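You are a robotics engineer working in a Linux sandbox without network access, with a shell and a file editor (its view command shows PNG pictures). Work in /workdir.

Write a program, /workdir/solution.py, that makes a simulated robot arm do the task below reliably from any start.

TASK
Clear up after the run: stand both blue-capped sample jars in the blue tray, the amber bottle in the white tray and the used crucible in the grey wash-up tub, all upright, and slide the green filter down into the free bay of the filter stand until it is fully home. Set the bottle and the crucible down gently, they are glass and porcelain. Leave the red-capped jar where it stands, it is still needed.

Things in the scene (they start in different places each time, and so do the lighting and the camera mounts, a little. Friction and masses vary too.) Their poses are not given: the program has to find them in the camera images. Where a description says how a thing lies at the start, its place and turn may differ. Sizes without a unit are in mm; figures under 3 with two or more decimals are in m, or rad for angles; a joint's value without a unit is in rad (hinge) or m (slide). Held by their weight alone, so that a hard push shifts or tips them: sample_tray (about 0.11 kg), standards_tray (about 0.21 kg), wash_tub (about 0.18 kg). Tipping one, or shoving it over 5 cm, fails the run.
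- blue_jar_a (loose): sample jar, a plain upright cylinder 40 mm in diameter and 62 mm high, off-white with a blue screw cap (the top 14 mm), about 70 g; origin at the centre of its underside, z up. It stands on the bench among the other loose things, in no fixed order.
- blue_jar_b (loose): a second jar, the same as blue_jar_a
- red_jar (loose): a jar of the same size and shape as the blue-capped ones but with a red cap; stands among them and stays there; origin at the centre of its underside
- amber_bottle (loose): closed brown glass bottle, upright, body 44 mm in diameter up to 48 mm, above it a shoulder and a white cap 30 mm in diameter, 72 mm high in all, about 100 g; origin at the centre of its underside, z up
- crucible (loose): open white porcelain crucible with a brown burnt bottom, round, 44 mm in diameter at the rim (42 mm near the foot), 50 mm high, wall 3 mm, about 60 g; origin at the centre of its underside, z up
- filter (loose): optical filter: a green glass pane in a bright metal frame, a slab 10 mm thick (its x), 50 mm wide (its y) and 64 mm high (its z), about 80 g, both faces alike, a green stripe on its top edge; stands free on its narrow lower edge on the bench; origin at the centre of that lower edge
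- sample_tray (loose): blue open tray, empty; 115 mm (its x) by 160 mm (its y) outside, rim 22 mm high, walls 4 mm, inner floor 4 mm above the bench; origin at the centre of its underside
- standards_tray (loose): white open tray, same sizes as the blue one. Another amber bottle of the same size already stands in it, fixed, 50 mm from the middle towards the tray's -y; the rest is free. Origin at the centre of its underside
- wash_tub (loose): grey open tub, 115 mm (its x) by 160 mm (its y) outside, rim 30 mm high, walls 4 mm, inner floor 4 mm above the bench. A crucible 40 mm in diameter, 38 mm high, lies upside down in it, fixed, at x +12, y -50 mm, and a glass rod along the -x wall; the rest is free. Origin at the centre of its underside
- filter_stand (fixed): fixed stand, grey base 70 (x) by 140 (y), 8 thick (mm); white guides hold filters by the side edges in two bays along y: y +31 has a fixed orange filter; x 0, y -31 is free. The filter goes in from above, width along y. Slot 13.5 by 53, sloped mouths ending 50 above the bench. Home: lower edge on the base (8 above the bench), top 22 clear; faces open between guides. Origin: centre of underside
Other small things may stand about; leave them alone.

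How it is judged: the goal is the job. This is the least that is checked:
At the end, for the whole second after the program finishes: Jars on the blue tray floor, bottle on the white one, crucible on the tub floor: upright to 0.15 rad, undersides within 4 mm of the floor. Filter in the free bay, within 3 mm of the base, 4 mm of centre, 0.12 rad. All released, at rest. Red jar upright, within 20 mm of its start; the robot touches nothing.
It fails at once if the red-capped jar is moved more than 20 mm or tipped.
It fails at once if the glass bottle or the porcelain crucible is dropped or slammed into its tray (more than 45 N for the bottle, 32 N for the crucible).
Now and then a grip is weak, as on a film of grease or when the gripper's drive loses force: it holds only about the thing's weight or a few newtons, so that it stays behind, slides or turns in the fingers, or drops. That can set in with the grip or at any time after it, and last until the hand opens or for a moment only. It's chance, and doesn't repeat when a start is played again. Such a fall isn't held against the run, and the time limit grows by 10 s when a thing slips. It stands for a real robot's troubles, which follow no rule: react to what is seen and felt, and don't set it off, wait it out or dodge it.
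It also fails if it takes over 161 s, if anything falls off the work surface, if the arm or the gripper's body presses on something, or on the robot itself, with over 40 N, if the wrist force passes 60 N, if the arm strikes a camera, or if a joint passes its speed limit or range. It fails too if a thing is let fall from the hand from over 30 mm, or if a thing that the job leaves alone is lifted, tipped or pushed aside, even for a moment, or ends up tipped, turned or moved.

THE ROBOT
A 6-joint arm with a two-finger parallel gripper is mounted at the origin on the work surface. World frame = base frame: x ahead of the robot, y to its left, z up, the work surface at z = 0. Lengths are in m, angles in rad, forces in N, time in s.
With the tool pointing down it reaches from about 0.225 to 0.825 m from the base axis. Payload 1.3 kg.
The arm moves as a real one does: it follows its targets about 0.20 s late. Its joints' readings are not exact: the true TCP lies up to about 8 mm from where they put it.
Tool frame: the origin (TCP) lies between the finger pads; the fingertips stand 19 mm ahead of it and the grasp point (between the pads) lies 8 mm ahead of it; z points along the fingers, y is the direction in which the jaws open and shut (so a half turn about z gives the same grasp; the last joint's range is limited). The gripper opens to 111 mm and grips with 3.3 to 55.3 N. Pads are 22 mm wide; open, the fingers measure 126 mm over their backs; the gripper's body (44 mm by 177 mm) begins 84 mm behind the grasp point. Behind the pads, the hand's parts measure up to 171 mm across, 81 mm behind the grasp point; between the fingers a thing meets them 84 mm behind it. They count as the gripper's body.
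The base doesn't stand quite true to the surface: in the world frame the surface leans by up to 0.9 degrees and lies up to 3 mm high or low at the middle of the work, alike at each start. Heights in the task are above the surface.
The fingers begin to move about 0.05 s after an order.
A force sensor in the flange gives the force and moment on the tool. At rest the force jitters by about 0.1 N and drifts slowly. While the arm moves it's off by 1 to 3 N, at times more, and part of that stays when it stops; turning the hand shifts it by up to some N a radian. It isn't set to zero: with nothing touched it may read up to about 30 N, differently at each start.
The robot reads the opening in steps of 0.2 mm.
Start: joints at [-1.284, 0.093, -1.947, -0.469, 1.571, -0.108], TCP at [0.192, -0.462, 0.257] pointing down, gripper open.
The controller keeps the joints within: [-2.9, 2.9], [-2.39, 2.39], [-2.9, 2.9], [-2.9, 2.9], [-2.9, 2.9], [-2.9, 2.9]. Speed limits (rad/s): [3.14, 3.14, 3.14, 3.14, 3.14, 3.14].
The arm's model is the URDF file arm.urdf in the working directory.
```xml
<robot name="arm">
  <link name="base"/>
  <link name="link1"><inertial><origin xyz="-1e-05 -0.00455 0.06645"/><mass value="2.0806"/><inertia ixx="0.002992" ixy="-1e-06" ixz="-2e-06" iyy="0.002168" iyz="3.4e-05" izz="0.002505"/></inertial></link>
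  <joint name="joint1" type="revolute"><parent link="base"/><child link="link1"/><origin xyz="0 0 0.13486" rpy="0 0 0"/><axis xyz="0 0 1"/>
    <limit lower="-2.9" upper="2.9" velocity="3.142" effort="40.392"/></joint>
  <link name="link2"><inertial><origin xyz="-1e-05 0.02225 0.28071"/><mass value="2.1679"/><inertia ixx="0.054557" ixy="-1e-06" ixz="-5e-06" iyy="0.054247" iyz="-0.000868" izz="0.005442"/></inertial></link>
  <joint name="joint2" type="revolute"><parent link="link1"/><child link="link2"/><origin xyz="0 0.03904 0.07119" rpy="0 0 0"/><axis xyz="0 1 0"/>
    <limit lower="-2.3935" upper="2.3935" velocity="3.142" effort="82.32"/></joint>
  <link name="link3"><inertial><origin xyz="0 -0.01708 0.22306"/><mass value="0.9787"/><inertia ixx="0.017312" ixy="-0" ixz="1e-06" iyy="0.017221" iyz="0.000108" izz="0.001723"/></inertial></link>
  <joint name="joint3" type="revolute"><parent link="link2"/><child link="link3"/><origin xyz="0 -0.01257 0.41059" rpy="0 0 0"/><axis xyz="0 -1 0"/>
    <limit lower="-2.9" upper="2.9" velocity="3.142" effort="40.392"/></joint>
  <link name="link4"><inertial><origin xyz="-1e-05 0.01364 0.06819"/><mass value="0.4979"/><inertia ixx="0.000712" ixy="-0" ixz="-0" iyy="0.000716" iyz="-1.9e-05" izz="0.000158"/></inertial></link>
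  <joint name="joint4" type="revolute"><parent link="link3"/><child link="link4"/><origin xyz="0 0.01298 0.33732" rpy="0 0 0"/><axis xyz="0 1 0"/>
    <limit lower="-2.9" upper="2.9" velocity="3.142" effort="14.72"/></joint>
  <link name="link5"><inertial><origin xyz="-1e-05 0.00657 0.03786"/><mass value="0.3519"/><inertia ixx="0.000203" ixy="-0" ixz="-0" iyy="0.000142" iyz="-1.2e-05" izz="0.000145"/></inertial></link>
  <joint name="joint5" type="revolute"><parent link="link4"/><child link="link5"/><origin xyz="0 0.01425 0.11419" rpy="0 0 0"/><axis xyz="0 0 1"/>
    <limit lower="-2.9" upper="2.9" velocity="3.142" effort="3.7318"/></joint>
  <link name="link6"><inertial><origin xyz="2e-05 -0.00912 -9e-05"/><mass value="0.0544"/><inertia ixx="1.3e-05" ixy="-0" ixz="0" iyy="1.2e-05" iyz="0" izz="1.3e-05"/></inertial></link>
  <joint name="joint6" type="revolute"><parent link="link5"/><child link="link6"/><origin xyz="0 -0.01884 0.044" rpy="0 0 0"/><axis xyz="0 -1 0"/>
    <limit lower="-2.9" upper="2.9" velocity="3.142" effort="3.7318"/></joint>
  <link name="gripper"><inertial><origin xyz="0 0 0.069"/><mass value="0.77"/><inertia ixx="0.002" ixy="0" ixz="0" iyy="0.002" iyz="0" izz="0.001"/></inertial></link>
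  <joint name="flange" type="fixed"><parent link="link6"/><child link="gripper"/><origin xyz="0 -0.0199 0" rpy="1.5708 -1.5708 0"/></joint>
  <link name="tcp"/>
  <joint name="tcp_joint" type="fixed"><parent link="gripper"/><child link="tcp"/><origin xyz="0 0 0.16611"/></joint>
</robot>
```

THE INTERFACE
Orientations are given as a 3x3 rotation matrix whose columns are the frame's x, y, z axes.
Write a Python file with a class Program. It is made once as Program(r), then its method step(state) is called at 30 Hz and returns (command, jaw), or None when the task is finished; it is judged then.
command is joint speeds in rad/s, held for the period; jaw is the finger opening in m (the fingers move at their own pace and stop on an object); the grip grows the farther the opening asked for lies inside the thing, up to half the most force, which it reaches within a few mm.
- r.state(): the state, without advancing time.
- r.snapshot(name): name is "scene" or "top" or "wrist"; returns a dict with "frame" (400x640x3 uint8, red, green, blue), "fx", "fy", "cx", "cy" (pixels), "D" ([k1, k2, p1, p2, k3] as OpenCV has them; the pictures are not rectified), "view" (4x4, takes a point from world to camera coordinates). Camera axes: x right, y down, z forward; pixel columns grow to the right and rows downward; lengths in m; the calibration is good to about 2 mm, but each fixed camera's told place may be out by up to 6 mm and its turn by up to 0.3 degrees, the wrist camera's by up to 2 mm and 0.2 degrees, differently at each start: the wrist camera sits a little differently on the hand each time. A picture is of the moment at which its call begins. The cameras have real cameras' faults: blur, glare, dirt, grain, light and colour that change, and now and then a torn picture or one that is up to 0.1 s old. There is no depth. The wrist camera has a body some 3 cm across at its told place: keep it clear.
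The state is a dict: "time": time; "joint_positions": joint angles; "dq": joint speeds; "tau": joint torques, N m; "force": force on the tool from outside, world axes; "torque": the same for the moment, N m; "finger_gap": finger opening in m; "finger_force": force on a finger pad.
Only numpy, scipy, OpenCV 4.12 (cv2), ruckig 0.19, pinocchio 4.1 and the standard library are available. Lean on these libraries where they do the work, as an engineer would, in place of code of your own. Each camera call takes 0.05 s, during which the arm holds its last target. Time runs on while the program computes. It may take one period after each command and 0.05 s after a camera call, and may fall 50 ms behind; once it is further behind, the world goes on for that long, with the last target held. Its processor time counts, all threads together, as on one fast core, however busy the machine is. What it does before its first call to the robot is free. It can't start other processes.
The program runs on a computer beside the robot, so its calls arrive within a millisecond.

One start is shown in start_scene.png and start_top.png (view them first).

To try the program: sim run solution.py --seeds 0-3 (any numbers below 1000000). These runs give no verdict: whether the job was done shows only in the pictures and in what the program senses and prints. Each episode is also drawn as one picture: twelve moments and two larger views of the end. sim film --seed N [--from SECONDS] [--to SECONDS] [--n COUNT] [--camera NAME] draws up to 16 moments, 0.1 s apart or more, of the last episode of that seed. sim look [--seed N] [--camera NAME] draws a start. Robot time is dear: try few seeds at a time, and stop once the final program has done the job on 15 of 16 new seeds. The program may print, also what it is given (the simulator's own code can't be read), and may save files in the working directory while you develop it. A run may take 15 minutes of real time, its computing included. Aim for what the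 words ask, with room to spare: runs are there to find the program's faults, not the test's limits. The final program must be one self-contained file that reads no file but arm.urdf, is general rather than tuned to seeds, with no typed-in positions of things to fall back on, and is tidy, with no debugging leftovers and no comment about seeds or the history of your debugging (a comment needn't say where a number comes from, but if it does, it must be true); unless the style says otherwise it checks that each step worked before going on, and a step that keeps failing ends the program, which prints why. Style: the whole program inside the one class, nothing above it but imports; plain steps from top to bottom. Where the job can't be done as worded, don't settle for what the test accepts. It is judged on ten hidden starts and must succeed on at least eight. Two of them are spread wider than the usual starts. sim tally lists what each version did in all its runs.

View /workdir/start_scene.png

View /workdir/start_top.png

```bash
cd /workdir; ls -la; sim --help; sim run --help; sim look --help; sim film --help; nproc; python -V; pip list 2>/dev/null
```

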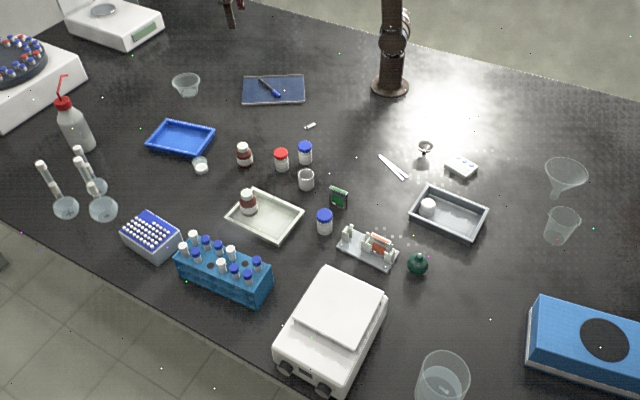

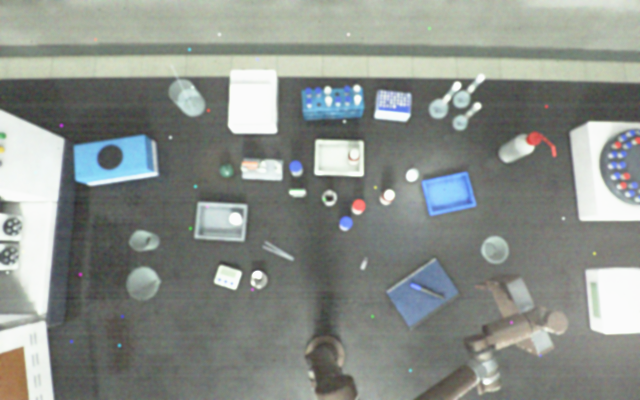

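```text
total 720
drwxr-xr-x  3 agent agent   4096 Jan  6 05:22 .
drwxr-xr-x 23 root  root    4096 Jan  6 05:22 ..
-rw-r--r--  1 agent agent   3042 Jan  1  1970 arm.urdf
drwxr-xr-x  2 agent agent   4096 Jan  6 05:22 pics
-rw-r--r--  1 agent agent 390949 Jan  1  1970 start_scene.png
-rw-r--r--  1 agent agent 325726 Jan  1  1970 start_top.png
usage: sim [-h] {run,look,film,tally} ...

positional arguments:
  {run,look,film,tally}

options:
  -h, --help            show this help message and exit
usage: sim run [-h] [--seeds SEEDS] [--film] program

positional arguments:
  program

options:
  -h, --help     show this help message and exit
  --seeds SEEDS
  --film
usage: sim look [-h] [--seed SEED] [--camera CAMERA]

options:
  -h, --help       show this help message and exit
  --seed SEED
  --camera CAMERA
usage: sim film [-h] [--seed SEED] [--from START] [--to STOP] [--n N]
                [--camera CAMERA]

options:
  -h, --help       show this help message and exit
  --seed SEED
  --from START
  --to STOP
  --n N
  --camera CAMERA
4
Python 3.13.15
```

```bash
cd /workdir; ls pics; for s in 1 2 3; do sim look --seed $s; done; sim look --seed 1 --camera wrist; ls pics; python -c "import cv2,scipy,pinocchio,ruckig,numpy; print(cv2.__version__, numpy.__version__, scipy.__version__)"; python -c "import matplotlib"; sim tally
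```

```text
picture: /workdir/pics/look_1.png
picture: /workdir/pics/look_2.png
picture: /workdir/pics/look_3.png
picture: /workdir/pics/look_4.png
look_1.png
look_2.png
look_3.png
look_4.png
4.12.0 2.3.5 1.16.1
no runs yet
Traceback (most recent call last):
  File "<string>", line 1, in <module>
    import matplotlib
ModuleNotFoundError: No module named 'matplotlib'
```

View /workdir/pics/look_1.png

View /workdir/pics/look_2.png

View /workdir/pics/look_3.png

View /workdir/pics/look_4.png

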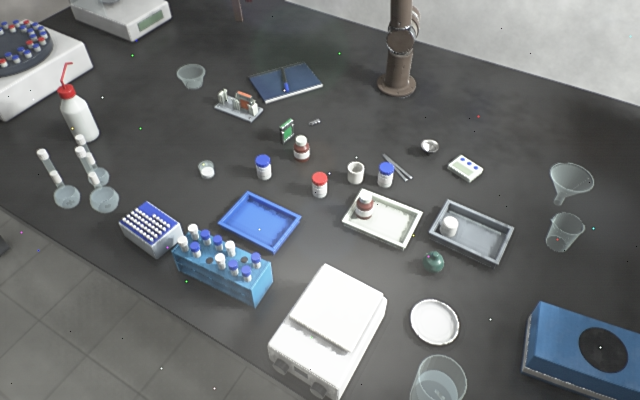

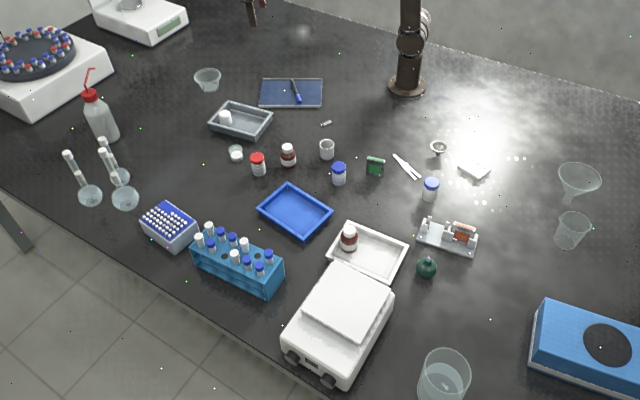

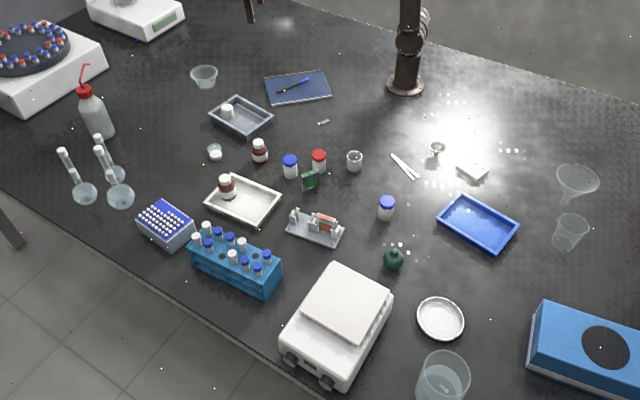

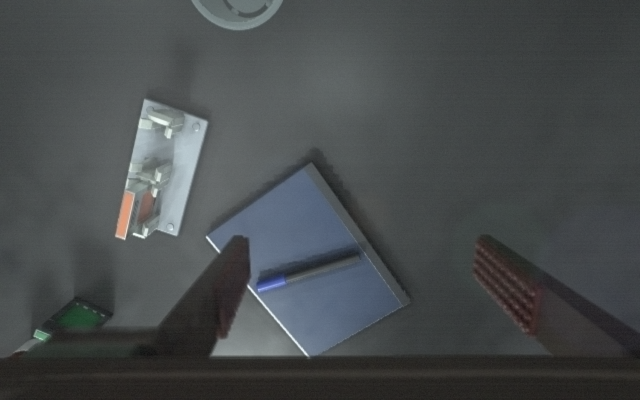

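```bash
mkdir -p /workdir/dev/data; cd /workdir; cat > dev/probe.py <<'E'
import numpy as np, pickle, pinocchio as pin
np.set_printoptions(precision=4,suppress=True,linewidth=150)
class Program:
    def __init__(s,r):
        s.r=r; s.m=pin.buildModelFromUrdf('arm.urdf'); s.d=s.m.createData(); s.n=0
    def step(s,st):
        print(st)
        pin.framesForwardKinematics(s.m,s.d,np.array(st['joint_positions']))
        T=s.d.oMf[s.m.getFrameId('tcp')].homogeneous
        print(T)
        for n in ['scene','top','wrist']:
            p=s.r.snapshot(n)
            print(n,{k:v for k,v in p.items() if k not in('frame','view')})
            C=np.linalg.inv(p['view']);print(C)
        print(np.linalg.inv(T)@C)
        import os; print(os.getcwd(), os.listdir('.'))
        return None
E
sim run dev/probe.py --seeds 0-1
```

```text
seed 0: ran (1.45 s)
  peaks (forces smoothed over 0.04 s; joint_speed as a share of its limit): {'wrist_N': 0.04, 'joint_speed': 0.0}
  printed:
    {'time': 0.0, 'joint_positions': array([-1.2843,  0.0928, -1.9541, -0.4596,  1.5726, -0.1076]), 'dq': array([-0.0001, -0.0008, -0.0012, -0.0012, -0.0015, -0.0001]), 'tau': array([  0.0104, -16.6302,   7.8981,  -1.5746,  -0.0015,   0.0054]), 'force': array([ 2.6621,  4.2865, -7.1269]), 'torque': array([ 0.1304, -0.0251,  0.035 ]), 'finger_force': 0.0, 'finger_gap': 0.111163}
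    [[ 0.384  -0.9233 -0.003   0.1911]
     [-0.9232 -0.384   0.0163 -0.4573]
     [-0.0162 -0.0035 -0.9999  0.2528]
     [ 0.      0.      0.      1.    ]]
    scene {'fx': 479.2, 'fy': 479.2, 'cx': 321.4, 'cy': 170.7, 'D': array([ 0.16, -0.22,  0.  ,  0.  ,  0.  ])}
    [[-0.5379  0.6176 -0.5738  1.2627]
     [ 0.843   0.3913 -0.3691  0.4946]
     [-0.0034 -0.6822 -0.7311  1.0147]
     [ 0.      0.      0.      1.    ]]
    top {'fx': 335.14285714285717, 'fy': 335.14285714285717, 'cx': 330.92857142857144, 'cy': 207.21428571428572, 'D': array([-0.0305,  0.    ,  0.    ,  0.    ,  0.    ])}
    [[-0.0074 -0.9873  0.1589  0.3211]
     [-0.9999  0.0054 -0.0127 -0.0076]
     [ 0.0116 -0.1589 -0.9872  1.16  ]
     [ 0.      0.      0.      1.    ]]
    wrist {'fx': 358.9333333333334, 'fy': 359.72222222222223, 'cx': 319.5, 'cy': 199.5, 'D': array([-0.0602,  0.06  ,  0.    ,  0.    ,  0.    ])}
    [[-0.9231 -0.3719 -0.0974  0.2386]
     [-0.3845  0.8901  0.2448 -0.5161]
     [-0.0044  0.2635 -0.9647  0.3987]
     [ 0.      0.      0.      1.    ]]
    [[ 0.0005 -0.9688 -0.2478  0.0701]
     [ 1.      0.0007 -0.0007 -0.0218]
     [ 0.0008 -0.2478  0.9688 -0.1469]
     [ 0.      0.      0.      1.    ]]
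    /workdir ['start_scene.png', 'dev', 'pics', 'arm.urdf', 'start_top.png']
seed 1: ran (1.45 s)
  peaks (forces smoothed over 0.04 s; joint_speed as a share of its limit): {'wrist_N': 0.04, 'joint_speed': 0.0}
  printed:
    {'time': 0.0, 'joint_positions': array([-1.2843,  0.0928, -1.9541, -0.4596,  1.5726, -0.1076]), 'dq': array([-0.0009, -0.0003, -0.001 , -0.0008,  0.0006,  0.0008]), 'tau': array([  0.0133, -16.6479,   7.9047,  -1.5726,   0.0134,   0.0125]), 'force': array([ 0.409 , -4.6782, -1.8537]), 'torque': array([0.0168, 0.0094, 0.0037]), 'finger_force': 0.0, 'finger_gap': 0.111163}
    [[ 0.384  -0.9233 -0.003   0.1911]
     [-0.9232 -0.384   0.0164 -0.4573]
     [-0.0162 -0.0035 -0.9999  0.2528]
     [ 0.      0.      0.      1.    ]]
    scene {'fx': 479.2, 'fy': 479.2, 'cx': 321.4, 'cy': 170.7, 'D': array([ 0.16, -0.22,  0.  ,  0.  ,  0.  ])}
    [[-0.5138  0.6245 -0.5881  1.2661]
     [ 0.8579  0.3695 -0.3571  0.4706]
     [-0.0057 -0.688  -0.7256  0.9781]
     [ 0.      0.      0.      1.    ]]
    top {'fx': 335.14285714285717, 'fy': 335.14285714285717, 'cx': 330.92857142857144, 'cy': 207.21428571428572, 'D': array([-0.0305,  0.    ,  0.    ,  0.    ,  0.    ])}
    [[-0.0203 -0.9858  0.1665  0.3026]
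     [-0.9998  0.0189 -0.0102  0.0028]
     [ 0.0069 -0.1667 -0.986   1.1815]
     [ 0.      0.      0.      1.    ]]
    wrist {'fx': 358.9333333333334, 'fy': 359.72222222222223, 'cx': 319.5, 'cy': 199.5, 'D': array([-0.0602,  0.06  ,  0.    ,  0.    ,  0.    ])}
    [[-0.9231 -0.3719 -0.0974  0.2386]
     [-0.3845  0.8901  0.2448 -0.5161]
     [-0.0044  0.2635 -0.9647  0.3987]
     [ 0.      0.      0.      1.    ]]
    [[ 0.0006 -0.9688 -0.2478  0.0701]
     [ 1.      0.0007 -0.0007 -0.0218]
     [ 0.0008 -0.2478  0.9688 -0.1469]
     [ 0.      0.      0.      1.    ]]
    /workdir ['start_scene.png', 'dev', 'pics', 'arm.urdf', 'start_top.png']
2 run
```

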